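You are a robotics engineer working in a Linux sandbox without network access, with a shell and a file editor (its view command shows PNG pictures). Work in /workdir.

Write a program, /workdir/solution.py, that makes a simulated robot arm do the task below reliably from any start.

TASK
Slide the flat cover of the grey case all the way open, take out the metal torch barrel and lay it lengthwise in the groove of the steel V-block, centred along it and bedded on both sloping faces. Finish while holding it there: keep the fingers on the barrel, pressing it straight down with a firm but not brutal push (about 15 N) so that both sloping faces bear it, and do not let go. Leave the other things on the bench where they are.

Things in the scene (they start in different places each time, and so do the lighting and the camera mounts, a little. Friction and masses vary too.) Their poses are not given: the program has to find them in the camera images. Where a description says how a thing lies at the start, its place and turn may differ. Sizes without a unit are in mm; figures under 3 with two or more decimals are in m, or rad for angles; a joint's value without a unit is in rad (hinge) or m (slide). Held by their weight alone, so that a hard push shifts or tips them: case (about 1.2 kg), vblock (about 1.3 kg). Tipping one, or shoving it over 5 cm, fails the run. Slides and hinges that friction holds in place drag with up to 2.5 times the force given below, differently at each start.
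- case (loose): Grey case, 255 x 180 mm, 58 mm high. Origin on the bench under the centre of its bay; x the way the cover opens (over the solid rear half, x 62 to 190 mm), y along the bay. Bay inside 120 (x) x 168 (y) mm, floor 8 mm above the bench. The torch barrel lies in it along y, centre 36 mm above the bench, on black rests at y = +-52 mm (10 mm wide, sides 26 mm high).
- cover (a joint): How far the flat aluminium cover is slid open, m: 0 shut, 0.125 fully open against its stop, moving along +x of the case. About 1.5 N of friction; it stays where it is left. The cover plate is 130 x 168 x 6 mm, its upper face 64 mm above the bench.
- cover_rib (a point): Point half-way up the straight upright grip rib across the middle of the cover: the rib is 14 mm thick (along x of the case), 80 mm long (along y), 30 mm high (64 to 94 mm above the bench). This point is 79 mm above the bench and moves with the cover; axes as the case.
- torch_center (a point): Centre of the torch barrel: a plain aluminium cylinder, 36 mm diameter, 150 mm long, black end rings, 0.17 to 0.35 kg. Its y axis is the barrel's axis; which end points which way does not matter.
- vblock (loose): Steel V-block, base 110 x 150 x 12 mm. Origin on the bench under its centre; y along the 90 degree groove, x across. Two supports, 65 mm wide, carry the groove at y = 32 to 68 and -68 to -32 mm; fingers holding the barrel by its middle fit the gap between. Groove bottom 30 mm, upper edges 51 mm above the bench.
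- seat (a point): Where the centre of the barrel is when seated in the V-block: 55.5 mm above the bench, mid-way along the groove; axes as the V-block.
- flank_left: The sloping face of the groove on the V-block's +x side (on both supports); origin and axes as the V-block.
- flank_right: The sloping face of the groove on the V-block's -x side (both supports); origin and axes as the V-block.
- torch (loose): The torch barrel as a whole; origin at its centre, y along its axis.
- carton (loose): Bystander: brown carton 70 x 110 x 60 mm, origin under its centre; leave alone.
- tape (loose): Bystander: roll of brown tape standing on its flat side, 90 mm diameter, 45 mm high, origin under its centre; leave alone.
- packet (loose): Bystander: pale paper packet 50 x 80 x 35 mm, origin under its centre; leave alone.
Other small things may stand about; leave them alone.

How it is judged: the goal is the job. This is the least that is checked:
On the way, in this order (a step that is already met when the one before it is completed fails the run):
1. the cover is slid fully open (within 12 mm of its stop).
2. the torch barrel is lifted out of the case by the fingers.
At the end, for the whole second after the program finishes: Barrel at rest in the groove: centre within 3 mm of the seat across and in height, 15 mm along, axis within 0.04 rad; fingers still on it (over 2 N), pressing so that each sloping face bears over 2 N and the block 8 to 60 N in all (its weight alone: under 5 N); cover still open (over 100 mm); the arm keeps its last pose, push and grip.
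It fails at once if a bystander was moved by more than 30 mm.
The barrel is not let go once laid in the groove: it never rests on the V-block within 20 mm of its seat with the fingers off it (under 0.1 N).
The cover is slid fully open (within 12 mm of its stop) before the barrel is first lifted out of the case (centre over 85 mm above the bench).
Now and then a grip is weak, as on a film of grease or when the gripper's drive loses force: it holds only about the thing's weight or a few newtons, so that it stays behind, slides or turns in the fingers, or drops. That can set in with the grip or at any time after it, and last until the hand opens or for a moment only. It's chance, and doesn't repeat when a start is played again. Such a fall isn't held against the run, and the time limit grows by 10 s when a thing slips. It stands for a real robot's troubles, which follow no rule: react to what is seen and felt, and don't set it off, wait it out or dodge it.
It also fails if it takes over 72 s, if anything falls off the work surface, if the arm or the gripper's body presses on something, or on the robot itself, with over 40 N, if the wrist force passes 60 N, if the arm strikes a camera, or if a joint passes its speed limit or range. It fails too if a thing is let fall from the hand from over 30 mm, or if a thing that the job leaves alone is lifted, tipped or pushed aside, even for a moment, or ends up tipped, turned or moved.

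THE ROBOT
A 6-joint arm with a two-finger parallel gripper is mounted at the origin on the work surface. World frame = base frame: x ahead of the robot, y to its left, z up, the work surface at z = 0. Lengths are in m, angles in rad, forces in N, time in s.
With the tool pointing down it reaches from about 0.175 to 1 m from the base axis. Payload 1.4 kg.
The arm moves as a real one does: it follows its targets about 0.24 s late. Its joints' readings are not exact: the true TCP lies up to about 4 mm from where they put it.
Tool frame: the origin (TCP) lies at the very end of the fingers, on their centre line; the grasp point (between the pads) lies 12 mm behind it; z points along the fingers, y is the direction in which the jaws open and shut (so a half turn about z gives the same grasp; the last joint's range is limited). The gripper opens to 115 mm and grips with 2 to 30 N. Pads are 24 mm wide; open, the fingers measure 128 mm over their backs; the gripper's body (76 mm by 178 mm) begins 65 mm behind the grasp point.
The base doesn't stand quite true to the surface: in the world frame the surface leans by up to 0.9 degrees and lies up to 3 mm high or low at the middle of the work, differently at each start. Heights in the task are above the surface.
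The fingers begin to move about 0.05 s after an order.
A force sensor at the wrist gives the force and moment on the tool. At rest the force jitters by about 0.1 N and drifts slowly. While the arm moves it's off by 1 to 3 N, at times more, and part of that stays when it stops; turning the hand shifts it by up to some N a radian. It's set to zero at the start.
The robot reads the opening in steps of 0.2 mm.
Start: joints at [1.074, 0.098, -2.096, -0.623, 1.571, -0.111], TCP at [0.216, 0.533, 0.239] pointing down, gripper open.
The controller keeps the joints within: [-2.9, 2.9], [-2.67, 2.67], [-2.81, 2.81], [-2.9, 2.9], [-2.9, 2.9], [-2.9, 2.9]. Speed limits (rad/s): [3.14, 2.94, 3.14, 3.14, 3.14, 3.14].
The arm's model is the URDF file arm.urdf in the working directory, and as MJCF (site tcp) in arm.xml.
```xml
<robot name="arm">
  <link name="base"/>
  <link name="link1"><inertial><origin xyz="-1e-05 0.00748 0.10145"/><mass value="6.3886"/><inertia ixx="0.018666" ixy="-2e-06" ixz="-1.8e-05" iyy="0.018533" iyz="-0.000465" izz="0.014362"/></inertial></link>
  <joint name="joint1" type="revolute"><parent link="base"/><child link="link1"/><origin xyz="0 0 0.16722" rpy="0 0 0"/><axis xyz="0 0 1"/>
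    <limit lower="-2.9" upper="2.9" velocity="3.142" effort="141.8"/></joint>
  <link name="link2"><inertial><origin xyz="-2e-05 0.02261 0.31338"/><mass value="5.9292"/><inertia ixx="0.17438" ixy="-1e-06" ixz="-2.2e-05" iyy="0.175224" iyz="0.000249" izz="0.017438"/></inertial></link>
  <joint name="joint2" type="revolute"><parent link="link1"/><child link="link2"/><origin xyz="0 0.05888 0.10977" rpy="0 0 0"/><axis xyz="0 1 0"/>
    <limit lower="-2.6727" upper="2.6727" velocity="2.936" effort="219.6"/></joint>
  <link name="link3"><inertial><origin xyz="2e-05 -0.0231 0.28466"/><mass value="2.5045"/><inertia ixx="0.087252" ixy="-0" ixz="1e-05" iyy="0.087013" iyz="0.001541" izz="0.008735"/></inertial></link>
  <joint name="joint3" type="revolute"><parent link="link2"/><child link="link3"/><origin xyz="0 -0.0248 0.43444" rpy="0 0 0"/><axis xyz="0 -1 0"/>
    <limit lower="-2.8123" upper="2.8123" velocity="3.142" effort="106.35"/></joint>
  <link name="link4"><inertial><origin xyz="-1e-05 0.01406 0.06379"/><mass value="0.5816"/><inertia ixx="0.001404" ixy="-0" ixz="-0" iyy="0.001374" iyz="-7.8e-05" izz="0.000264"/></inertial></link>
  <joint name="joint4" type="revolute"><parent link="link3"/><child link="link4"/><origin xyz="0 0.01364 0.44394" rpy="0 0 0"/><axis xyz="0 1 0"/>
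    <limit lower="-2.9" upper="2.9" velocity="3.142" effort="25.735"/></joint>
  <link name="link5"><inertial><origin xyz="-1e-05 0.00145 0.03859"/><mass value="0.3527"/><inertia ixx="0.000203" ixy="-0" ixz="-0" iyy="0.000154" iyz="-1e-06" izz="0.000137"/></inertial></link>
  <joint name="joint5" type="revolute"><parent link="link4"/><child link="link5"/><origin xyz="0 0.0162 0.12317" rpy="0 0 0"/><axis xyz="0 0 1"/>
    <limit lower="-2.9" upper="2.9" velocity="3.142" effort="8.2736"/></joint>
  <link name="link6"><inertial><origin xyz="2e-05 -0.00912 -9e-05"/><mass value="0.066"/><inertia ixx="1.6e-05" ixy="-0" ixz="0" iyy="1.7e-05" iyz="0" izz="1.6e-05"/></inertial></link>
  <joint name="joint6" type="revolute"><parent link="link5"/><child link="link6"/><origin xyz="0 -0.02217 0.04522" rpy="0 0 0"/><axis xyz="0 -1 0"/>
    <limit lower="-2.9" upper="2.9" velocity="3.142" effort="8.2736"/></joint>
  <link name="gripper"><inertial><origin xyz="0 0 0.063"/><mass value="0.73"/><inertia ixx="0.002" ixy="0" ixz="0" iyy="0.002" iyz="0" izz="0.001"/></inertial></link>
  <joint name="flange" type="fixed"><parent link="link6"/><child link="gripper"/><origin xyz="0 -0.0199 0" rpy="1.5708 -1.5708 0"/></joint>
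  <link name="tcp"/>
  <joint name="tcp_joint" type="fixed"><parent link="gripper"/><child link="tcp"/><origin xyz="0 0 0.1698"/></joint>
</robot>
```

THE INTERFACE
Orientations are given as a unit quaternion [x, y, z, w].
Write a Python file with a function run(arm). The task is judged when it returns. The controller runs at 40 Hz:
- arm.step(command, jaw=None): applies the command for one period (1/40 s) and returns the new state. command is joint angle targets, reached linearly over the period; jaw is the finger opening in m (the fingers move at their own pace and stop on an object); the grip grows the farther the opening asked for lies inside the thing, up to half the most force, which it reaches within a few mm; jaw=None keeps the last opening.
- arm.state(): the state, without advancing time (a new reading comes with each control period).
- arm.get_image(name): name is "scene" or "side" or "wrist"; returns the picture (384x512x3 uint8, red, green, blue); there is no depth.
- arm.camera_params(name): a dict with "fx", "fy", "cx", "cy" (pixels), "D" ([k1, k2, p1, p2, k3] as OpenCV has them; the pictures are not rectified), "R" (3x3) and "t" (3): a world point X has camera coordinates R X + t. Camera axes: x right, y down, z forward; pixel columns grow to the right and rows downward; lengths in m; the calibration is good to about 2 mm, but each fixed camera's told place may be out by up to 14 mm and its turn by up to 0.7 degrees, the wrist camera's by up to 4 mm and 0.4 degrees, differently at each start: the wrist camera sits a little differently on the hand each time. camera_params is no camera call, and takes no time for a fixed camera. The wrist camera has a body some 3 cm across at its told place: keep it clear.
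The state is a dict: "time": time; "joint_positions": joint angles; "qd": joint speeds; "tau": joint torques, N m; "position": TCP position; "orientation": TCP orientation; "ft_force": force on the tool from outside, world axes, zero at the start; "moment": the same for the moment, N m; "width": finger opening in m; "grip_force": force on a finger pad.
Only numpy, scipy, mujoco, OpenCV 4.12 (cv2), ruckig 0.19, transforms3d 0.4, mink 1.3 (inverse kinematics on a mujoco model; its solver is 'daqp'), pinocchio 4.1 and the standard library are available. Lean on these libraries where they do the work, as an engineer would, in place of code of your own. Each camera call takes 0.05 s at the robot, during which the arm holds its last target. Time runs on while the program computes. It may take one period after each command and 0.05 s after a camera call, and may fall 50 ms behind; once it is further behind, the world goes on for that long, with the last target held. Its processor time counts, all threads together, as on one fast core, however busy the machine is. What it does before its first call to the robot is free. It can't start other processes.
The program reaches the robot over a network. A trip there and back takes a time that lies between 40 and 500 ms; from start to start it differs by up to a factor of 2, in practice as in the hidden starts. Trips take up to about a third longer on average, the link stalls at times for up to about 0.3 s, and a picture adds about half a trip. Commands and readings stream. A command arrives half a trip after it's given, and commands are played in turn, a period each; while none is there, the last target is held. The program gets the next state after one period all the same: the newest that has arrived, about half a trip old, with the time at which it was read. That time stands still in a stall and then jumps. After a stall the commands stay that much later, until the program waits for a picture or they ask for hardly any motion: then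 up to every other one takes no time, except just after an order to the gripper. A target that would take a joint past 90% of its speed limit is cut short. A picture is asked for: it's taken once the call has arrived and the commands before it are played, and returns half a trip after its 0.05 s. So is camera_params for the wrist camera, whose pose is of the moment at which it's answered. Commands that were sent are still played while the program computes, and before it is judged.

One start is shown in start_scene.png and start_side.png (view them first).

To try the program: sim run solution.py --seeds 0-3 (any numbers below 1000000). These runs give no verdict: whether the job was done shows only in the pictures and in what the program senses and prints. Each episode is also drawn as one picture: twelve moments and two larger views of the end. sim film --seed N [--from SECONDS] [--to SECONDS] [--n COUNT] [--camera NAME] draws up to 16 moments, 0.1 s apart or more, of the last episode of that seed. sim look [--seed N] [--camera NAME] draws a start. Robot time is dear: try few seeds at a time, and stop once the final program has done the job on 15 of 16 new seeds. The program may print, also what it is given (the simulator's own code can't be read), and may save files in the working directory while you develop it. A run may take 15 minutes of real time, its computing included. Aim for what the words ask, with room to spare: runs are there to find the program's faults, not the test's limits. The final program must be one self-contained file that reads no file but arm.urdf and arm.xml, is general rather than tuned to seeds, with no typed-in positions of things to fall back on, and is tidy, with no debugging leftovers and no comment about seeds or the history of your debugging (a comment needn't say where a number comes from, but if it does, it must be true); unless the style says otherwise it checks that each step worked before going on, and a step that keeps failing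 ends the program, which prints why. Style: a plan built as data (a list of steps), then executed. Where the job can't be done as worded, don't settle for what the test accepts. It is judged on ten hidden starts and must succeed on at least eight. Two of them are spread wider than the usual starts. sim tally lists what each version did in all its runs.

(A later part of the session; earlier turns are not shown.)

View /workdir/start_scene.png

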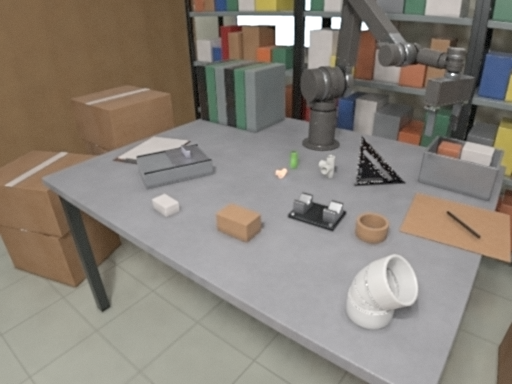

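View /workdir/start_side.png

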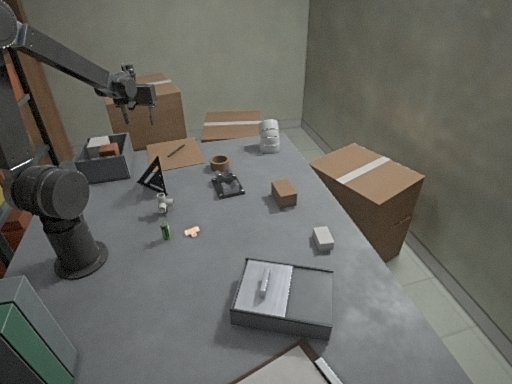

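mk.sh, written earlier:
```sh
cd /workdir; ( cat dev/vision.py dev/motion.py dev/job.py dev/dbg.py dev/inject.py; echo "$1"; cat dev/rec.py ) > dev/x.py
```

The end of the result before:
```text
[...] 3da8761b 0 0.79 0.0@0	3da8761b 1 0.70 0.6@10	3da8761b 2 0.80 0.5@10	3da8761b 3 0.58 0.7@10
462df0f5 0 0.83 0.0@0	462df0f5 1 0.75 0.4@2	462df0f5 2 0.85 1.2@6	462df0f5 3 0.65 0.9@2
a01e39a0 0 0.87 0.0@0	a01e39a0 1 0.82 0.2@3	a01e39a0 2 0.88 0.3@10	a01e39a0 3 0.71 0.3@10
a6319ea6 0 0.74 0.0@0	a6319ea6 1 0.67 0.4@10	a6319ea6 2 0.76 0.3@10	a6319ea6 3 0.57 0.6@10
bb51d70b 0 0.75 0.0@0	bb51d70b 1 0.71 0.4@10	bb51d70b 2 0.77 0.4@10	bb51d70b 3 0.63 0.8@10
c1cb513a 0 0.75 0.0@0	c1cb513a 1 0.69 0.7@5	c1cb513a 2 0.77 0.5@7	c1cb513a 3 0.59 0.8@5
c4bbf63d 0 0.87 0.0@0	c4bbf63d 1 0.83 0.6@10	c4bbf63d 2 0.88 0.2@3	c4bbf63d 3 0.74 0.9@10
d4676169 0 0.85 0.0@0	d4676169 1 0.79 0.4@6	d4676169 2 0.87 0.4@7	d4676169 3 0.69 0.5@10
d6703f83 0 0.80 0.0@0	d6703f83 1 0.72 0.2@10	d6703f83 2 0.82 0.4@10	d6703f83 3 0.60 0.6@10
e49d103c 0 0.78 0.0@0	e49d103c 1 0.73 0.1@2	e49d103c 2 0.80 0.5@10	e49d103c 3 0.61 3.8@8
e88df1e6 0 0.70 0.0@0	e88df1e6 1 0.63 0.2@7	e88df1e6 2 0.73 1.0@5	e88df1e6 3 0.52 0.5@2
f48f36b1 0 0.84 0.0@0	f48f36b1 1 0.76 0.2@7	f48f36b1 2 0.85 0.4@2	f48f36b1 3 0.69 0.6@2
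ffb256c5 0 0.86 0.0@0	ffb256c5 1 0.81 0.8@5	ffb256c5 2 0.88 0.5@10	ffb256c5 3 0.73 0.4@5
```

```bash
cd /workdir && cat dev/vision.py
```

```bash
cd /workdir && cat dev/motion.py
```

```bash
cd /workdir && cat dev/job.py; cat dev/mk.sh dev/dbg.py dev/rec.py dev/inject.py
```

```text
"""Open the case, take out the torch barrel and hold it pressed into the V-block.

Things are found by fitting edge models to wrist pictures; contacts are made by feel.
The job is the list PLAN at the end of the file, which run() executes.
"""
from collections import Counter, deque
from copy import copy
from dataclasses import dataclass, replace
from typing import Callable

import cv2
import mink
import mujoco
import numpy as np
from ruckig import InputParameter, Ruckig, Synchronization, Trajectory
from scipy.optimize import least_squares
from scipy.spatial.transform import Rotation

cv2.setNumThreads(1)

# ------------------------------------------------------------------------------- shapes
COVER_TRAVEL = 0.125
COVER_HEIGHT = 0.064
BARREL_RADIUS = 0.018
BARREL_REACH = 0.075  # half its length
REST_HEIGHT = 0.036
SEAT_HEIGHT = 0.0555
FAINT = 0.025  # change of log brightness per pixel at which an edge counts half


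def spin(yaw):
    c, s = np.cos(yaw), np.sin(yaw)
    return np.array([[c, -s, 0], [s, c, 0], [0, 0, 1.0]])


def rotation(vector):
    return cv2.Rodrigues(np.array(vector, float))[0]


def line(a, b, bright=0, slides=0):
    """Samples of a straight edge given in mm, as rows of point, tangent, bright and slides.

    bright is 1 if the left side, seen from above, is the brighter, -1 if the right, 0 if either.
    slides is 1 for what moves with the cover.
    """
    a, b = np.array(a, float), np.array(b, float)
    length = np.linalg.norm(b - a)
    n = max(1, round(length / 12))
    points = a + np.outer((np.arange(n) + 0.5) / n, b - a)
    return np.c_[points / 1000, np.tile([*(b - a) / length, bright, slides], (n, 1))]


def outline(xs, ys, z, bright, slides=0):
    """The edges of a level rectangle; bright is 1 if its inside is the brighter."""
    (x0, x1), (y0, y1) = sorted(xs), sorted(ys)
    corners = [(x0, y0, z), (x1, y0, z), (x1, y1, z), (x0, y1, z)]
    return np.vstack([line(corners[i - 1], corners[i], bright, slides) for i in range(4)])


def hidden(points, eye, boxes):
    """Which points have one of the boxes (x0, x1, y0, y1, z0, z1) between them and the eye."""
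    ray = (eye - points + 1e-12)[:, None]
    a = (boxes[:, 0::2] - points[:, None]) / ray
    b = (boxes[:, 1::2] - points[:, None]) / ray
    enter = np.maximum(np.minimum(a, b).max(2), 0)
    leave = np.minimum(np.maximum(a, b).min(2), 1)
    return (leave - enter > 0.008).any(1)


class Solid:
    """A thing with fixed edges, and boxes (mm) that can hide them.

    Its pose is (x, y, z, yaw, how far the cover is open).
    """

    def __init__(self, edges, boxes):
        self.edges, self.boxes = np.vstack(edges), np.array(boxes, float)
        self.bright, self.contrast = self.edges[:, 6], np.full(len(self.edges), FAINT)

    def turn(self, pose):
        return spin(pose[3])

    def samples(self, pose, eye):
        return self.edges[:, :3] + np.outer(self.edges[:, 7], [pose[4], 0, 0]), self.edges[:, 3:6]

    def covered(self, pose, points, eye):
        slid = np.outer(self.boxes[:, 6], [pose[4], pose[4], 0, 0, 0, 0])
        return hidden(points, eye, self.boxes[:, :6] / 1000 + slid)

    def blocks(self, pose, points):
        """Whether any of the world points lies in or under the thing."""
        local = (points - pose[:3]) @ spin(pose[3])
        return self.covered(pose, local, local + [0, 0, 0.1]).any()


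class Barrel:
    """The barrel's outline and the inner rims of its black rings. Its pose is (x, y, z, yaw, pitch)."""

    def __init__(self):
        sides = [(y, side, 0, 0, FAINT) for y in np.linspace(-0.056, 0.056, 15) for side in (-1, 1)]
        rims = [(0.063 * end, 0, angle, -end, 3 * FAINT) for angle in np.linspace(-1, 1, 9) for end in (-1, 1)]
        self.y, self.side, self.angle, self.bright, self.contrast = np.array(sides + rims).T

    def turn(self, pose):
        return spin(pose[3]) @ rotation([pose[4], 0, 0])

    def samples(self, pose, eye):
        limb = np.arccos(BARREL_RADIUS / max(np.hypot(eye[0], eye[2]), BARREL_RADIUS))
        angle = np.arctan2(eye[0], eye[2]) + self.side * limb + self.angle
        tangents = np.c_[np.cos(angle), 0 * angle, -np.sin(angle)]
        tangents[self.side != 0] = 0, 1, 0
        return np.c_[BARREL_RADIUS * np.sin(angle), self.y, BARREL_RADIUS * np.cos(angle)], tangents

    def covered(self, pose, points, eye):
        return np.zeros(len(points), bool)


CASE_BOXES = [(-65, -60, -90, 90, 0, 58, 0), (60, 190, -90, 90, 0, 58, 0),
              (-65, 190, -90, -84, 0, 64, 0), (-65, 190, 84, 90, 0, 64, 0),
              (-65, 65, -84, 84, 58, 64, 1), (-7, 7, -40, 40, 64, 94, 1)]
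PLATE_EDGES = outline((-65, 65), (-84, 84), 64, 1, slides=1)
RIB_EDGES = outline((-7, 7), (-40, 40), 94, 1, slides=1)
RAIL_EDGES = np.vstack([line((-65, 90 * j, 65), (190, 90 * j, 65), j) for j in (-1, 1)])
END_EDGES = np.vstack([line((-60, -84, 58), (-60, 84, 58), 1), line((190, -84, 58), (190, 84, 58)),
                       *(line((x, y - 1, 65), (x, y + 1, 65), bright) for x, bright in ((-65, 1), (190, -1))
                         for y in (-88, -87, -86, 86, 87, 88))])
PLATE = Solid([PLATE_EDGES], CASE_BOXES)
CASE_TOP = Solid([PLATE_EDGES, RIB_EDGES, RAIL_EDGES], CASE_BOXES)
CASE_BODY = Solid([RAIL_EDGES, END_EDGES], CASE_BOXES)
CASE = Solid([PLATE_EDGES, RIB_EDGES, RAIL_EDGES, END_EDGES], CASE_BOXES)
BLOCK = Solid([outline((-55, 55), (-75, 75), 12, -1),
               *(outline((21 * i, 32.5 * i), (32 * j, 68 * j), 51, 1) for i in (-1, 1) for j in (-1, 1)),
               *(line((21 * i, y, 51), (0, y, 30)) for i in (-1, 1) for y in (-68, -32, 32, 68))],
              [(x0, x1, y, y + 36, 12, z, 0) for y in (-68, 32) for x0, x1, z in
               ((-32.5, -21, 51), (-21, -10, 40), (-10, 10, 30), (10, 21, 40), (21, 32.5, 51))])
BARREL = Barrel()


def barrel_template(height):
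    """Level edges that look like the barrel from above, with its axis at this height (mm)."""
    return np.vstack([*(line((x, -72, height), (x, 72, height)) for x in (-18, 18)),
                      *(line((x - 4, y, height + 15), (x + 4, y, height + 15))
                        for x in (-10, -5, 0, 5, 10) for y in (-63, 63))])


# ------------------------------------------------------------------------------- vision
class Lens:
    """The wrist camera as told, with its pose in the tool frame."""

    def __init__(self, params, state):
        hand = Rotation.from_quat(state["orientation"]).as_matrix()
        turn = np.array(params["R"]).T
        self.place = hand.T @ (-turn @ params["t"] - state["position"])
        self.turn = hand.T @ turn
        self.matrix = np.array([[params["fx"], 0, params["cx"]], [0, params["fy"], params["cy"]], [0, 0, 1]])
        self.distortion = np.array(params["D"])


class View:
    """A wrist picture and the hand's pose. mount is the error (shift, turn) of the told camera pose."""

    def __init__(self, image, state, lens):
        self.grey = np.log(cv2.GaussianBlur(image.astype(np.float32).mean(2), (0, 0), 0.7) + 20)
        self.hand = np.array(state["position"])
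        self.turn = Rotation.from_quat(state["orientation"]).as_matrix()
        self.lens = lens
        gap = state["width"] / 2
        self.obstacles = np.array(
            [(-0.016, 0.016, *sorted((side * (gap - 0.001), side * (gap + 0.012))), -0.08, 0.003)
             for side in (-1, 1)] + [(-0.04, 0.03, -0.09, 0.09, -0.12, -0.072)])

    def with_barrel_in_hand(self):
        view = copy(self)
        view.obstacles = np.vstack([self.obstacles, (-0.08, 0.08, -0.019, 0.019, -0.027, -0.003)])
        return view

    def eye(self, mount):
        return self.hand + self.turn @ (self.lens.place + mount[:3])

    def project(self, points, mount):
        local = (points - self.eye(mount)) @ (self.turn @ self.lens.turn @ rotation(mount[3:]))
        rays = np.clip(local / np.maximum(abs(local[:, 2:]), 0.01), [-1.3, -1.3, 1], [1.3, 1.3, 1])
        return cv2.projectPoints(rays, np.zeros(3), np.zeros(3), self.lens.matrix, self.lens.distortion)[0][:, 0]

    def inside(self, pixels):
        return ((pixels > 4) & (pixels < np.array(self.grey.shape[::-1]) - 5)).all(-1)

    def sees(self, points, mount):
        behind_hand = hidden((points - self.hand) @ self.turn, self.lens.place + mount[:3], self.obstacles)
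        return self.inside(self.project(points, mount)) & ~behind_hand

    def read(self, pixels):
        return cv2.remap(self.grey, pixels.astype(np.float32), None, cv2.INTER_LINEAR,
                         borderMode=cv2.BORDER_REPLICATE)


CELL = 0.004
GRID_X, GRID_Y = np.arange(0.0, 1.05, CELL), np.arange(-0.8, 0.8, CELL)
MARGIN = 60
DIRECTIONS = 12


def edge_maps(views, height, mount):
    """For each edge direction, a plan of the bench showing how plain an edge is at this height."""
    ground = np.stack(np.meshgrid(GRID_X, GRID_Y, [height], indexing="ij"), -1)
    maps = np.zeros((DIRECTIONS, len(GRID_X), len(GRID_Y)), np.float32)
    for view in views:
        pixels = view.project(ground.reshape(-1, 3), mount).reshape(len(GRID_X), len(GRID_Y), 2)
        plan, inside = view.read(pixels), view.inside(pixels)
        gx, gy = (cv2.Scharr(plan, -1, *order, scale=1 / 16) * inside for order in ((0, 1), (1, 0)))
        for k in range(DIRECTIONS):
            c, s = (float(f(np.pi * k / DIRECTIONS)) for f in (np.cos, np.sin))
            np.maximum(maps[k], abs(c * gy - s * gx) - 2 * abs(c * gx + s * gy), out=maps[k])
    maps = (100 * maps ** 2 / (maps ** 2 + 0.06 ** 2)).astype(np.uint16)
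    return [np.pad(cv2.dilate(m, np.ones((2, 2))), MARGIN) for m in maps]


def search(views, edges, sweep, mount, count):
    """The best few (x, y, yaw), with yaw from 0 to sweep, at which level edges match the views."""
    edges = edges[edges[:, 5] == 0]
    maps = {z: edge_maps(views, z, mount) for z in set(edges[:, 2])}
    nx, ny = len(GRID_X), len(GRID_Y)
    score, best_yaw = np.zeros((nx, ny), np.uint16), np.zeros((nx, ny))
    for yaw in np.arange(0, sweep, np.radians(4)):
        cells = np.round(edges[:, :3] @ spin(yaw).T / CELL).astype(int) + MARGIN
        bins = np.round((np.arctan2(edges[:, 4], edges[:, 3]) + yaw) / np.pi * DIRECTIONS).astype(int)
        total = np.zeros_like(score)
        for (i, j, _), z, k in zip(cells, edges[:, 2], bins % DIRECTIONS):
            total += maps[z][k][i:i + nx, j:j + ny]
        best_yaw[total > score] = yaw
        np.maximum(score, total, out=score)
    found = []
    for _ in range(count):
        i, j = np.unravel_index(score.argmax(), score.shape)
        found.append((GRID_X[i] - CELL / 2, GRID_Y[j] - CELL / 2, best_yaw[i, j]))
        score[max(i - 4, 0):i + 5, max(j - 4, 0):j + 5] = 0
    return found


# How far each entry of a pose may stray from its guess.
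ON_BENCH = (0.01, 0.01, 0.008, 0.1, 0)
ANYWHERE = (0.01, 0.01, 0.02, 0.1, 0.15)


@dataclass
class Estimate:
    """A thing's pose, the bench's lean and the camera's mount error; support says how well they fit."""
    pose: np.ndarray
    lean: np.ndarray
    mount: np.ndarray
    support: float = 0.0

    def point(self, x, y, z):
        return self.pose[:3] + rotation([*self.lean, 0]) @ spin(self.pose[3]) @ [x, y, z]


def place_edges(shape, at, view):
    """World points and tangents of the shape's edge samples, and a test for which of them show."""
    turn, origin = rotation([*at.lean, 0]) @ shape.turn(at.pose), at.pose[:3]
    eye = (view.eye(at.mount) - origin) @ turn
    local, tangents = shape.samples(at.pose, eye)
    points = local @ turn.T + origin
    return points, tangents @ turn.T, lambda: view.sees(points, at.mount) & ~shape.covered(at.pose, local, eye)


def match(shape, at, view, reach):
    """Pair each visible edge sample with the nearest strong image edge within reach pixels across it."""
    points, tangents, showing = place_edges(shape, at, view)
    seen = np.flatnonzero(showing())
    if not len(seen):
        return seen, np.zeros((0, 2)), np.zeros((0, 2)), np.zeros(0), np.zeros(0)
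    pixels = view.project(points[seen], at.mount)
    along = view.project(points[seen] + 0.001 * tangents[seen], at.mount) - pixels
    along /= np.linalg.norm(along, axis=1, keepdims=True) + 1e-9
    across = along[:, ::-1] * [1, -1]
    steps = np.arange(-reach - 1, reach + 1.1, 0.5)
    strip = pixels[:, None] + steps[:, None] * across[:, None]
    profile = np.mean([view.read(strip + k * along[:, None]) for k in (-3, -1.5, 0, 1.5, 3)], 0)
    slope = profile[:, 2:] - profile[:, :-2]
    slope = abs(slope) * np.where(slope * shape.bright[seen, None] < 0, 0.05, 1)
    before, here, after, steps = slope[:, :-2], slope[:, 1:-1], slope[:, 2:], steps[2:-2]
    merit = np.sqrt(here) * np.exp(-0.5 * (steps / (0.6 * reach)) ** 2) * ((here >= before) & (here > after))
    pick = np.arange(len(seen)), merit.argmax(1)
    bend = np.minimum(before[pick] - 2 * here[pick] + after[pick], -1e-6)
    shift = steps[pick[1]] + np.clip(0.25 * (before[pick] - after[pick]) / bend, -0.25, 0.25)
    strength = (here[pick] * (merit[pick] > 0)) ** 2
    return seen, pixels + shift[:, None] * across, across, shift, strength / (strength + shape.contrast[seen] ** 2)


def agreement(shape, at, views):
    """For each visible edge sample, from 0 to 1, how well the pictures bear it out."""
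    matches = [match(shape, at, view, 2) for view in views]
    return np.concatenate([weight * np.exp(-0.5 * shift ** 2) for *_, shift, weight in matches])


def fit(shape, views, guess, reaches, pose_spread, calibrate=False):
    """Refine an estimate against the views, in rounds of shrinking reach (pixels)."""
    start = np.r_[guess.pose, guess.lean, guess.mount]
    spread = np.r_[pose_spread, 0.003, 0.003, np.repeat([0.0025, 0.003], 3) * calibrate]
    free = spread > 0

    def estimate(u):
        x = start.copy()
        x[free] += u * spread[free]
        return Estimate(x[:5], x[5:7], x[7:])

    def residuals(u, matches, scale):
        at, parts = estimate(u), [u]
        for view, (seen, target, across, _, weight) in zip(views, matches):
            pixels = view.project(place_edges(shape, at, view)[0], at.mount)[seen]
            miss = ((pixels - target) * across).sum(1) / scale
            parts.append(weight * scale * np.sign(miss) * np.sqrt(np.log1p(miss ** 2)))
        return np.concatenate(parts)

    u = np.zeros(free.sum())
    for reach in reaches:
        matches = [match(shape, estimate(u), view, reach) for view in views]
        u = least_squares(residuals, u, args=(matches, reach / 3), max_nfev=4).x
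    agree = agreement(shape, estimate(u), views)
    return replace(estimate(u), support=agree.sum() / max(len(agree), len(shape.bright) / 2))


def best(estimates):
    return max(estimates, key=lambda at: at.support)


def fit_around(shape, views, guess, spread=ON_BENCH):
    """Fit from the guess and from starts beside it, lest the fit settle on a neighbouring edge."""
    shifts = [(0, 0), (0.006, 0.006), (0.006, -0.006), (-0.006, 0.006), (-0.006, -0.006)]
    return best(fit(shape, views, replace(guess, pose=np.r_[guess.point(x, y, 0), guess.pose[3:]]),
                    (14, 7, 3), spread) for x, y in shifts)


def fit_case(views, guess):
    """Fit the cover, then find the ends of the case under it: that tells how far it is open."""
    cover = fit_around(PLATE, views, guess)

    def opened(opening):
        return replace(cover, pose=np.r_[cover.point(cover.pose[4] - opening, 0, 0), cover.pose[3], opening])

    case = max(map(opened, np.arange(0, COVER_TRAVEL + 0.002, 0.00125)),
               key=lambda at: (agreement(CASE_BODY, at, views) - 0.3).sum())
    return fit(CASE, views, case, (2,), (0.003, 0.003, 0.003, 0.02, 0.003))


def fit_held_barrel(view, guess):
    """Fit the barrel between the pads. Its streaks mislead, so a shift needs clearly better support."""
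    def merit(at):
        _, y, z = (at.pose[:3] - view.hand) @ view.turn
        between_pads = abs(y) < 0.004 and -0.025 < z < 0.002
        return between_pads * at.support - 15 * np.linalg.norm(at.pose[:3] - guess.pose[:3])

    starts = [replace(guess, pose=np.r_[guess.point(0, along, up), guess.pose[3:]])
              for along, up in ((0, 0), (0, -0.006), (0.008, 0), (-0.008, 0))]
    fits = [fit(BARREL, [view], at, reaches, (0.008, 0.008, 0.004, 0.01, 0.04))
            for at in starts for reaches in ((10, 5, 3), (4, 3))]
    return max([guess, *fits], key=merit)
```

```text


# ------------------------------------------------------------------------------- motion
PERIOD = 1 / 40
WIDE_OPEN = 0.115
WRIST_RANGE = 2.3  # how far the hand may turn from the arm's bearing
JOINT_STIFFNESS = np.array([2500, 3700, 1080, 380, 280, 100])  # roughly, in N m/rad
FORCE_GAIN = 1.3  # share of a force error that is corrected per second


class Robot:
    """Moves the downward-pointing hand by goals (x, y, z, yaw) and keeps the latest readings."""

    def __init__(self, arm):
        self.arm = arm
        model = mujoco.MjModel.from_xml_path("arm.xml")
        self.joints = mink.Configuration(model)
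        self.task = mink.FrameTask("tcp", "site", position_cost=1.0, orientation_cost=0.3)
        self.limits = [mink.ConfigurationLimit(model)]
        self.state = arm.state()
        self.joints.update(np.array(self.state["joint_positions"]))
        self.goal = np.r_[self.state["position"], self.joints.q[0] - self.joints.q[5]]
        self.jaw = WIDE_OPEN
        self.loads = deque(maxlen=40)
        self.zero = np.zeros(4)
        self.fresh = True
        self.lens = Lens(arm.camera_params("wrist"), self.state)

    @property
    def position(self):
        return np.array(self.state["position"])

    def tick(self, goal=None):
        """One control period, towards a new goal or holding the last."""
        if goal is not None:
            self.goal = np.array(goal, float)
            turn = mink.SO3.from_matrix(spin(self.goal[3]) * [1, -1, -1])
            self.task.set_target(mink.SE3.from_rotation_and_translation(turn, self.goal[:3]))
            for _ in range(2):
                rate = mink.solve_ik(self.joints, [self.task], PERIOD, "daqp", 1e-8, limits=self.limits)
                self.joints.integrate_inplace(rate, PERIOD)
        last = self.state["time"]
        self.state = self.arm.step(self.joints.q, self.jaw)
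        self.fresh = self.state["time"] > last
        self.loads.append(np.r_[self.state["ft_force"], self.state["moment"][2]])

    def wait(self, seconds):
        for _ in range(round(seconds / PERIOD)):
            self.tick()

    def wait_until(self, done, seconds):
        for _ in range(round(seconds / PERIOD)):
            self.tick()
            if self.fresh and done():
                return True
        return False

    def settle(self, within=0.002):
        self.wait_until(lambda: abs(self.state["joint_positions"] - self.joints.q).max() < within, 2.0)

    def path(self, goal, speed):
        order, trajectory = InputParameter(4), Trajectory(4)
        order.current_position, order.target_position = list(self.goal), list(goal)
        order.max_velocity = [speed] * 3 + [1.8]
        order.max_acceleration = [1.2] * 3 + [6.0]
        order.max_jerk = [10.0] * 3 + [50.0]
        order.synchronization = Synchronization.Phase
        Ruckig(4).calculate(order, trajectory)
        times = np.arange(PERIOD, trajectory.duration + PERIOD, PERIOD)
        return [np.array(trajectory.at_time(min(t, trajectory.duration))[0]) for t in times]

    def move(self, goal, speed=0.4, stop=lambda: False):
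        """Go straight to the goal. Returns False if stop() cut the move short."""
        for point in self.path(goal, speed):
            self.tick(point)
            if stop():
                return False
        return True

    def move_height(self, z, speed=0.25, stop=lambda: False):
        return self.move(np.r_[self.goal[:2], z, self.goal[3]], speed, stop)

    def set_jaw(self, width):
        """Order an opening and wait until the fingers have reached it or are stopped."""
        self.jaw = width
        closing = width < self.state["width"]
        self.wait_until(lambda: abs(self.state["width"] - width) < 0.001
                        or closing and self.state["grip_force"] > 10, 1.0)

    def tare(self):
        self.wait(0.15)
        self.zero += self.load(6)

    def load(self, periods=2):
        """Mean force on the hand and moment about the vertical, since the last tare."""
        return np.mean(list(self.loads)[-periods:], 0) - self.zero

    def yielding(self, excess):
        """The change of goal, in one period, that works off an excess load.

        The arm gives at its joints, so a purely vertical push needs a sideways change of goal too.
        """
        jacobian = np.zeros((6, 6))
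        mujoco.mj_jacSite(self.joints.model, self.joints.data, jacobian[:3], jacobian[3:], 0)
        jacobian = jacobian[[0, 1, 2, 5]]
        return (jacobian / JOINT_STIFFNESS) @ jacobian.T @ excess * FORCE_GAIN * PERIOD * self.fresh

    def touch_down(self, floor, force, speed):
        """Sink until the force is felt; False if the floor height is reached first."""
        def felt():
            return self.load()[2] > force
        return not self.move_height(floor, speed, felt) or self.wait_until(felt, 0.4)

    def relax(self):
        """Stop pushing: aim for where the hand is."""
        self.move(np.r_[self.position, self.goal[3]], 0.2)

    def snapshot(self):
        image = self.arm.get_image("wrist")
        self.state = self.arm.state()
        return View(image, self.state, self.lens)

    def look(self):
        self.settle()
        return self.snapshot()

    def yaw_along(self, at):
        """The hand yaw, nearest the present one, at which the jaws shut across the thing's y axis."""
        bearing = np.arctan2(at.pose[1], at.pose[0])
        offsets = (at.pose[3] + np.pi / 2 - bearing) % np.pi - np.array([0, np.pi])
        return min(bearing + offsets[abs(offsets) < WRIST_RANGE], key=lambda yaw: abs(yaw - self.goal[3]))

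    def look_at(self, point, yaw, height):
        """Take a picture in which the point lies below the camera, clear of the fingers."""
        beside = spin(yaw) @ [self.lens.place[0] - 0.035, -self.lens.place[1], 0]
        self.move(np.r_[(point - beside)[:2], height, yaw])
        return self.look()
```

```text


# ------------------------------------------------------------------------------- the job
UP = np.array([0, 0, 1.0, 0])
SWEEP_HEIGHT = 0.45
VIEW_HEIGHT = 0.19
CARRY_HEIGHT = 0.12
SWEEPS = [[(0.58, 0.2), (0.58, -0.2)], [(0.45, -0.35), (0.7, 0.0), (0.45, 0.35)]]  # viewpoints
GRIP_DEPTH = 0.012  # of the barrel's axis behind the fingertips
STRADDLE = 0.054  # opening with which the fingers pass the barrel
SQUEEZE = 0.028  # opening asked for to grip it
COVER_PUSH = 12.0
FIRM = 12.0  # a grip that cannot pass on this push is weak
SEAT_LOAD = 18.5  # a push of about 15 N and the barrel's weight


class Fault(Exception):
    """A step did not work."""


def require(condition, complaint):
    if not condition:
        raise Fault(complaint)


def hand_underside(goal):
    """Points under the straddling fingers and under the gripper's body, with a little margin."""
    fingers = [(x, side * (STRADDLE / 2 + y), 0) for x in (-0.014, 0, 0.014) for side in (-1, 1)
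               for y in (0, 0.004, 0.009)]
    body = [(x, y, 0.072) for x in np.linspace(-0.042, 0.042, 9) for y in np.linspace(-0.093, 0.093, 19)]
    return goal[:3] + np.array(fingers + body) @ spin(goal[3]).T


class Job:
    """What is known about the scene, and the steps that act on it."""

    def __init__(self, arm):
        self.robot = Robot(arm)
        self.mount = np.zeros(6)
        self.case = self.block = self.barrel = None
        self.case_view = None
        self.survey_views = []
        self.on_rests = True
        self.grasp = None  # the hand's goal at which the barrel was picked up
        self.in_hand = np.zeros(3)  # from the fingertips to the barrel's centre
        self.dip = 0.0  # how much lower than its centre one end of the held barrel hangs

    def guess(self, x, y, z, yaw, extra=0.0):
        return Estimate(np.array([x, y, z, yaw, extra]), np.zeros(2), self.mount)

    def sweep(self, viewpoints):
        views = []
        for x, y in viewpoints:
            self.robot.move((x, y, SWEEP_HEIGHT, 0))
            views.append(self.robot.look())
        return views

    def holding(self):
        return abs(self.robot.state["width"] - 2 * BARREL_RADIUS) < 0.003

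    # ---- finding the case and the V-block
    def survey(self):
        views = self.survey_views = self.survey_views[-2:] + self.sweep(SWEEPS[bool(self.survey_views)])
        self.case, self.block = (
            best(fit(shape, views, self.guess(x, y, 0, yaw), (5, 3), ON_BENCH)
                 for x, y, yaw in search(views, shape.edges, turn, self.mount, 3))
            for shape, turn in ((CASE_TOP, 2 * np.pi), (BLOCK, np.pi)))
        DBG('survey', self.case, self.block)
        require(self.case.support > 0.4, "the case is not in sight")
        require(self.block.support > 0.35, "the V-block is not in sight")

    def measure_block(self):
        """Two pictures with the hand turned about, which also show how the camera really sits."""
        robot, centre = self.robot, self.block.pose[:3]
        bearing, yaw = np.arctan2(centre[1], centre[0]), robot.yaw_along(self.block)
        about = np.clip(yaw - bearing - np.copysign(np.pi, yaw - bearing), -WRIST_RANGE, WRIST_RANGE)
        views = [robot.look_at(centre, turn, VIEW_HEIGHT) for turn in (yaw, bearing + about)]
        starts = self.block, fit_around(BLOCK, views[:1], self.block)
        block = best(fit(BLOCK, views, at, (12, 6, 3, 2), ON_BENCH, calibrate=True) for at in starts)
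        DBG('block', block)
        require(block.support > 0.45, "the V-block does not match its model")
        self.block, self.mount = block, block.mount

    def measure_case(self):
        view = self.robot.look_at(self.case.point(0.055, 0, 0), self.robot.yaw_along(self.case), VIEW_HEIGHT)
        case = fit_case([view], replace(self.case, mount=self.mount))
        DBG('case', case)
        require(case.support > 0.45, "the case does not match its model")
        self.case, self.case_view = case, view

    # ---- the cover
    def straddle_rib(self):
        robot = self.robot
        plate = np.r_[self.case.point(self.case.pose[4], 0, COVER_HEIGHT), robot.yaw_along(self.case)]
        robot.jaw = 0.04
        robot.move(plate + 0.05 * UP)
        robot.move(plate + 0.005 * UP, 0.12)
        robot.settle(0.004)
        robot.tare()
        require(robot.position[2] < plate[2] + 0.008, "the fingers are held up")
        robot.set_jaw(0.015)
        require(robot.touch_down(plate[2] - 0.007, 5.0, 0.005), "the cover is not where it was seen")
        DBG('touch', robot.position - plate[:3], robot.state['time'])

    def slide_cover(self):
        """Bear down on the cover while sliding it, or the case would slide on the bench instead."""
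        robot, forward = self.robot, np.r_[spin(self.case.pose[3])[:, 0], 0]
        drags = [0.0]

        def slide(distance, speed, most_drag):
            points = [robot.goal, *robot.path(robot.goal + distance * forward, speed)]
            for advance in np.diff(points, axis=0):
                load = robot.load()
                drags.append(-load @ forward)
                robot.tick(robot.goal + advance + robot.yielding(load + drags[-1] * forward - COVER_PUSH * UP))
                if np.mean(drags[-4:]) > most_drag:
                    return False
            return True

        to_go = (self.case.point(COVER_TRAVEL, 0, 0) - robot.position) @ forward[:3]
        require(slide(to_go - 0.005, 0.055, 10.0), "the cover jams")
        slide(0.011, 0.007, max(np.median(drags[-30:]) + 2.0, 5.0))
        robot.wait(0.3)
        DBG('slid', np.round(drags[::8], 1), (robot.position - self.case.point(COVER_TRAVEL, 0, 0)) @ forward[:3], robot.load(), robot.state['time'])
        self.leave_cover()

    def leave_cover(self):
        robot, pose = self.robot, self.case.pose
        self.case = replace(self.case, pose=np.r_[pose[:4], (robot.position - pose[:3]) @ spin(pose[3])[:, 0]])
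        robot.relax()
        robot.move_height(robot.goal[2] + 0.005)
        robot.jaw = 0.035
        robot.move_height(CARRY_HEIGHT)
        robot.jaw = WIDE_OPEN

    def confirm_open(self):
        opening = self.case.pose[4]
        require(opening > COVER_TRAVEL - 0.006, f"the cover is open only {opening * 1000:.0f} mm")

    # ---- fetching the barrel
    def find_barrel(self):
        """It should be on its rests; after a fall it may be anywhere."""
        guess = replace(self.case, pose=np.r_[self.case.point(0, 0, REST_HEIGHT), self.case.pose[3], 0])
        self.barrel = fit_around(BARREL, [self.case_view], guess, (0.01, 0.01, 0.002, 0.05, 0.01))
        offset = (self.barrel.pose[:3] - guess.pose[:3]) @ spin(guess.pose[3])
        DBG('barrel', self.barrel, offset)
        self.on_rests = self.barrel.support > 0.5 and np.all(abs(offset) < [0.005, 0.014, 0.006])
        if self.on_rests:
            return
        for viewpoints in SWEEPS:
            views = self.sweep(viewpoints)
            rough = best(fit(BARREL, views, self.guess(x, y, height / 1000, yaw), (5, 3, 2), ANYWHERE)
                         for height in (20, 65)
                         for x, y, yaw in search(views, barrel_template(height), np.pi, self.mount, 5))
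            DBG('rough', rough)
            if rough.support > 0.5:
                view = self.robot.look_at(rough.pose[:3], self.robot.yaw_along(rough), VIEW_HEIGHT)
                self.barrel = fit_around(BARREL, [view], rough, ANYWHERE)
                DBG('close', self.barrel)
                if self.barrel.support > 0.6:
                    return
        raise Fault("the barrel is not in sight")

    def reach_barrel(self):
        robot, pose = self.robot, self.barrel.pose
        bench = min((self.case.pose, self.block.pose), key=lambda near: np.linalg.norm(near[:2] - pose[:2]))[2]
        centre = np.r_[pose[:2], max(pose[2], bench + BARREL_RADIUS) - GRIP_DEPTH, robot.yaw_along(self.barrel)]
        grasps = [centre + np.r_[BARREL.turn(pose)[:, 1] * along, 0] for along in (0, -0.012, 0.012)]
        grasps = [grasp for grasp in grasps if not CASE.blocks(self.case.pose, hand_underside(grasp))
                  and not BLOCK.blocks(self.block.pose, hand_underside(grasp))]
        require(grasps, "there is no room for the fingers beside the barrel")
        self.grasp, self.dip = grasps[0], BARREL_REACH * abs(np.sin(pose[4]))
        robot.jaw = STRADDLE
        robot.move(np.r_[self.grasp[:2], max(CARRY_HEIGHT, pose[2] + 0.05), self.grasp[3]])
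        if self.on_rests:
            robot.move(self.grasp, 0.15)
        else:
            robot.move(self.grasp + 0.055 * UP, 0.12)
            robot.settle(0.004)
            robot.tare()
            require(not robot.touch_down(self.grasp[2], 5.0, 0.02), "something is in the way of the fingers")
        robot.settle(0.003)
        require(np.linalg.norm(robot.position - self.grasp[:3]) < 0.004, "the fingers are held up")

    def grip_barrel(self):
        robot = self.robot
        robot.tare()
        robot.set_jaw(SQUEEZE)
        DBG('grip', robot.load(), robot.state['width'], robot.state['grip_force'], robot.state['time'])
        require(self.holding(), "the barrel is not between the fingers")

    def try_grip(self):
        """Push down on the barrel while it may still be let go of. A tilted one would only shift."""
        robot = self.robot
        require(robot.state["grip_force"] > 8, "the grip has lost its force")
        floor, deadline = robot.position[2] - 0.0013, robot.state["time"] + 3.0
        while abs(self.barrel.pose[4]) < 0.08 and robot.load()[2] < FIRM:
            require(robot.position[2] > floor and robot.state["time"] < deadline, "the barrel slides in the fingers")
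            robot.tick(robot.goal + robot.yielding(robot.load() - 20.0 * UP))
        DBG('proof', robot.load(), robot.position[2] - floor - 0.0013, robot.state['time'])
        robot.move(self.grasp, 0.05)

    def open_fingers(self):
        self.robot.relax()
        self.robot.set_jaw(STRADDLE)
        self.robot.move(self.grasp, 0.05)
        self.robot.settle(0.003)

    def carry_barrel(self):
        """Take the barrel over the V-block, and see there how it lies in the hand."""
        robot, height = self.robot, CARRY_HEIGHT + self.dip

        def lost():
            return not self.holding()

        if robot.move_height(height, 0.15, lost):
            require(robot.state["grip_force"] > 8, "the grip has lost its force")
            robot.move(np.r_[self.block.pose[:2], height, robot.yaw_along(self.block)], 0.3, lost)
        require(self.holding(), "the barrel has slipped out of the fingers")
        view = robot.look()
        require(self.holding(), "the barrel has slipped out of the fingers")
        seen = self.see_held_barrel(view)
        self.in_hand, self.dip = seen.pose[:3] - view.hand, BARREL_REACH * abs(np.sin(seen.pose[4]))
        self.in_hand[2] = min(self.in_hand[2], GRIP_DEPTH)
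        along = self.in_hand @ spin(robot.goal[3])[:, 0]
        block = self.see_block_past_barrel(view)
        DBG('held', self.in_hand @ spin(robot.goal[3]), seen.pose[4], round(seen.support,2), block, robot.state['time'])
        require(seen.support > 0.4 and abs(along) < 0.016 and self.in_hand[2] > 0.003 and self.dip < 0.03,
                "the barrel has shifted in the fingers")
        if block.support > 0.35:
            self.block = block

    def see_held_barrel(self, view):
        centre, yaw = view.hand + [0, 0, GRIP_DEPTH], self.robot.goal[3] - np.pi / 2
        pitches = {0.0, *(side * np.arcsin(self.dip / BARREL_REACH) for side in (-1, 1) if self.dip > 0.006)}
        return best(fit_held_barrel(view, self.guess(*centre, yaw, pitch)) for pitch in pitches)

    def see_block_past_barrel(self, view):
        return fit_around(BLOCK, [view.with_barrel_in_hand()], self.block, (0.01, 0.01, 0.0005, 0.01, 0))

    def put_back(self):
        """Set the barrel down where it came from, if it is still in the hand, and withdraw."""
        robot = self.robot
        if self.holding():
            if np.linalg.norm(robot.goal[:2] - self.grasp[:2]) > 0.01:
                robot.move_height(CARRY_HEIGHT + self.dip, 0.15)
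                robot.move(np.r_[self.grasp[:2], robot.goal[2], self.grasp[3]], 0.3)
            robot.move(self.grasp + (0.016 + self.dip) * UP, 0.12)
            robot.settle(0.004)
            robot.tare()
            robot.touch_down(self.grasp[2], 6.0, 0.01)
            robot.relax()
        self.withdraw()

    def withdraw(self):
        self.robot.relax()
        self.robot.set_jaw(STRADDLE)
        self.robot.move_height(VIEW_HEIGHT)
        self.robot.jaw = WIDE_OPEN

    # ---- seating it
    def lay_barrel(self):
        robot = self.robot
        seated = np.r_[self.block.point(0, 0, SEAT_HEIGHT) - self.in_hand, robot.yaw_along(self.block)]
        robot.tare()
        robot.move(seated + (0.008 + max(self.dip - 0.003, 0)) * UP, 0.12)
        robot.settle(0.003)
        if robot.load(4)[2] > 1.5:
            robot.move(robot.goal + 0.005 * UP, 0.05)
            robot.wait(0.5)
        robot.tare()
        require(self.holding(), "the barrel has slipped out of the fingers")
        require(robot.touch_down(seated[2] - 0.008, 1.2, 0.005), "the groove is not where it was seen")
        self.seated = seated[:3]
        DBG('laid', robot.position - seated[:3], robot.load(), robot.state['time'])

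    def press_barrel(self):
        """Push straight down, yielding sideways so that both faces bear, until the push holds by itself.

        The joints stick, so fine corrections only hunt: once near enough, the goal is left alone.
        """
        robot, start, steady = self.robot, self.robot.state["time"], 0
        firm_time, firm_height = 0.0, robot.position[2]
        while steady < 16:
            spent = robot.state["time"] - start
            if robot.load()[2] > FIRM:
                firm_time, firm_height = spent, robot.position[2]
            require(spent < firm_time + 2.5 or robot.position[2] > firm_height - 0.002,
                    "the fingers slide down the barrel")
            require(spent < 9.0, "the push does not settle")
            allowed = np.array([1.0, 1.0, 1.0, 0.07]) * min(1.2 + spent / 6 + 0.7 * bool(steady), 2.5)
            near = np.all(abs(robot.load(4) - SEAT_LOAD * UP) < allowed)
            steady = steady + robot.fresh if near else 0
            excess = np.clip(robot.load() - SEAT_LOAD * UP, -8, 8)
            robot.tick(None if near else robot.goal + robot.yielding(excess))
        DBG('pressed', (robot.position - self.seated) @ spin(robot.goal[3]), robot.load(10), robot.state['grip_force'], robot.state['time'])

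    def renew_grip(self):
        """Open and shut the hand without letting go of the barrel in the groove.

        The barrel is first eased a little way up one face, so that its weight keeps it against one
        finger; the hand then moves sideways as the jaws open, so that this finger stays where it is.
        """
        robot, seat = self.robot, self.block.point(0, 0, SEAT_HEIGHT)
        side = np.r_[spin(robot.goal[3])[:, 1], 0]
        side *= np.copysign(1, (seat - robot.position) @ side[:3])
        nominal = seat[2] - GRIP_DEPTH
        robot.relax()
        robot.move(robot.goal + 0.0045 * side + 0.0035 * UP, 0.01)
        robot.wait(0.5)
        origin, shut = robot.position, robot.goal.copy()
        shut[2] = nominal + 0.003
        robot.jaw = 2 * BARREL_RADIUS

        def follow():
            shift = min((robot.position - origin) @ side[:3], (robot.goal - shut) @ side)
            wanted = 2 * (BARREL_RADIUS + max(shift, 0))
            leaning = robot.state["grip_force"] > 0.3
            robot.jaw = min(wanted, robot.jaw + 0.012 * PERIOD * leaning * robot.fresh)

        robot.move(shut + 0.008 * side, 0.006, follow)
        robot.wait_until(follow, 0.3)
        robot.move(shut, 0.007, follow)
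        robot.set_jaw(SQUEEZE)
        robot.move(shut - 0.003 * side, 0.015)
        robot.touch_down(nominal - 0.004, 1.2, 0.005)

    def confirm_seated(self):
        view = self.robot.snapshot()
        self.dip = 0.0
        barrel, block = self.see_held_barrel(view), self.see_block_past_barrel(view)
        miss = (barrel.pose[:3] - block.point(0, 0, SEAT_HEIGHT)) @ spin(block.pose[3])
        DBG('seat', miss, (barrel.pose[3] - block.pose[3] + 1) % np.pi - 1, round(barrel.support, 2), round(block.support, 2), 'blockmoved', block.pose[:4] - self.block.pose[:4], self.robot.state['time'])
        require(min(barrel.support, block.support) > 0.3, "the barrel cannot be made out in the groove")
        require(np.all(abs(miss) < [0.003, 0.009, 0.008]), f"the barrel is {np.round(miss * 1000)} mm off its seat")


# ------------------------------------------------------------------------------- the plan
@dataclass(frozen=True)
class Step:
    """After a Fault in its action, the remedy is applied and the plan goes on from the step `resume`."""
    name: str
    action: Callable[[Job], None]
    remedy: Callable[[Job], None] | None = None
    resume: str | None = None
    tries: int = 3


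PLAN = [
    Step("survey the bench", Job.survey, tries=2),
    Step("measure the V-block", Job.measure_block, resume="survey the bench", tries=2),
    Step("measure the case", Job.measure_case, resume="survey the bench", tries=2),
    Step("straddle the rib", Job.straddle_rib, Job.leave_cover, resume="measure the case"),
    Step("slide the cover", Job.slide_cover, Job.leave_cover, resume="measure the case"),
    Step("look into the case", Job.measure_case),
    Step("confirm the cover is open", Job.confirm_open, resume="straddle the rib"),
    Step("find the barrel", Job.find_barrel, resume="look into the case", tries=2),
    Step("reach for the barrel", Job.reach_barrel, Job.withdraw, resume="look into the case", tries=2),
    Step("grip the barrel", Job.grip_barrel, Job.withdraw, resume="look into the case"),
    Step("try the grip", Job.try_grip, Job.open_fingers, resume="grip the barrel", tries=8),
    Step("carry the barrel", Job.carry_barrel, Job.put_back, resume="look into the case", tries=4),
    Step("lay it in the groove", Job.lay_barrel, Job.put_back, resume="look into the case"),
    Step("press it home", Job.press_barrel, Job.renew_grip, tries=5),
    Step("confirm it is seated", Job.confirm_seated, resume="carry the barrel", tries=2),
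    Step("hold the push", Job.press_barrel, Job.renew_grip, resume="press it home"),
]


def run(arm):
    job, failures, index = Job(arm), Counter(), 0
    names = [step.name for step in PLAN]
    while index < len(PLAN):
        step = PLAN[index]
        try:
            step.action(job)
            index += 1
        except Fault as fault:
            failures[step.name] += 1
            print(f"{job.robot.state['time']:.1f} s, {step.name}: {fault}")
            if failures[step.name] >= step.tries:
                print(f"Stopped: '{step.name}' failed {step.tries} times.")
                return
            if step.remedy:
                step.remedy(job)
            index = names.index(step.resume or step.name)
    print(f"Done at {job.robot.state['time']:.1f} s: the groove bears {job.robot.load(8)[2]:.1f} N.")
    EXTRA(job)
cd /workdir; ( cat dev/vision.py dev/motion.py dev/job.py dev/dbg.py dev/inject.py; echo "$1"; cat dev/rec.py ) > dev/x.py

np.set_printoptions(precision=4,suppress=True,linewidth=250)
def DBG(*a): print(*[(f"{x.pose} lean{x.lean} m{x.mount} s={x.support:.2f}" if isinstance(x,Estimate) else round(float(x),4) if isinstance(x,float) else x) for x in a])
def EXTRA(job): pass


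class _Rec:
    def __init__(s, arm): s.a=arm; s.log=[]; s.pics=[]
    def state(s): return s.a.state()
    def step(s,c,jaw=None):
        st=s.a.step(c,jaw); s.log.append((np.array(c),jaw,st)); return st
    def get_image(s,n):
        im=s.a.get_image(n); s.pics.append((n,im,s.a.state())); return im
    def camera_params(s,n):
        s.cam=(s.a.camera_params(n),s.a.state()); return s.cam[0]
_run=run
def run(arm):
    import pickle,zlib
    r=_Rec(arm)
    try: _run(r)
    finally:
        tag='%08x'%zlib.crc32(r.pics[0][1].tobytes())
        pickle.dump((r.cam,r.pics,r.log),open(f'dev/rec_{tag}.pkl','wb')); print('REC',tag)

# dev only: emulated faults
def _inject(step, kind, delay=0.0):
    i=[s.name for s in PLAN].index(step); act=PLAN[i].action; st={'armed':True}
    def wrapped(job):
        if st['armed']:
            st['armed']=False; rec=job.robot.arm; orig=rec.step; t0=job.robot.state['time']+delay; s={'on':True}
            def stp(c,jaw=None):
                t=job.robot.state['time']
                if s['on'] and t>=t0:
                    if kind=='weak':
                        if jaw>0.040: s['on']=False; print('weak cleared',round(t,2))
                        else: jaw=max(jaw,0.03588)
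                    elif t<t0+.4: jaw=0.042
                return orig(c,jaw)
            rec.step=stp; print('inject',kind,round(t0,2))
        act(job)
    PLAN[i]=replace(PLAN[i],action=wrapped)
```

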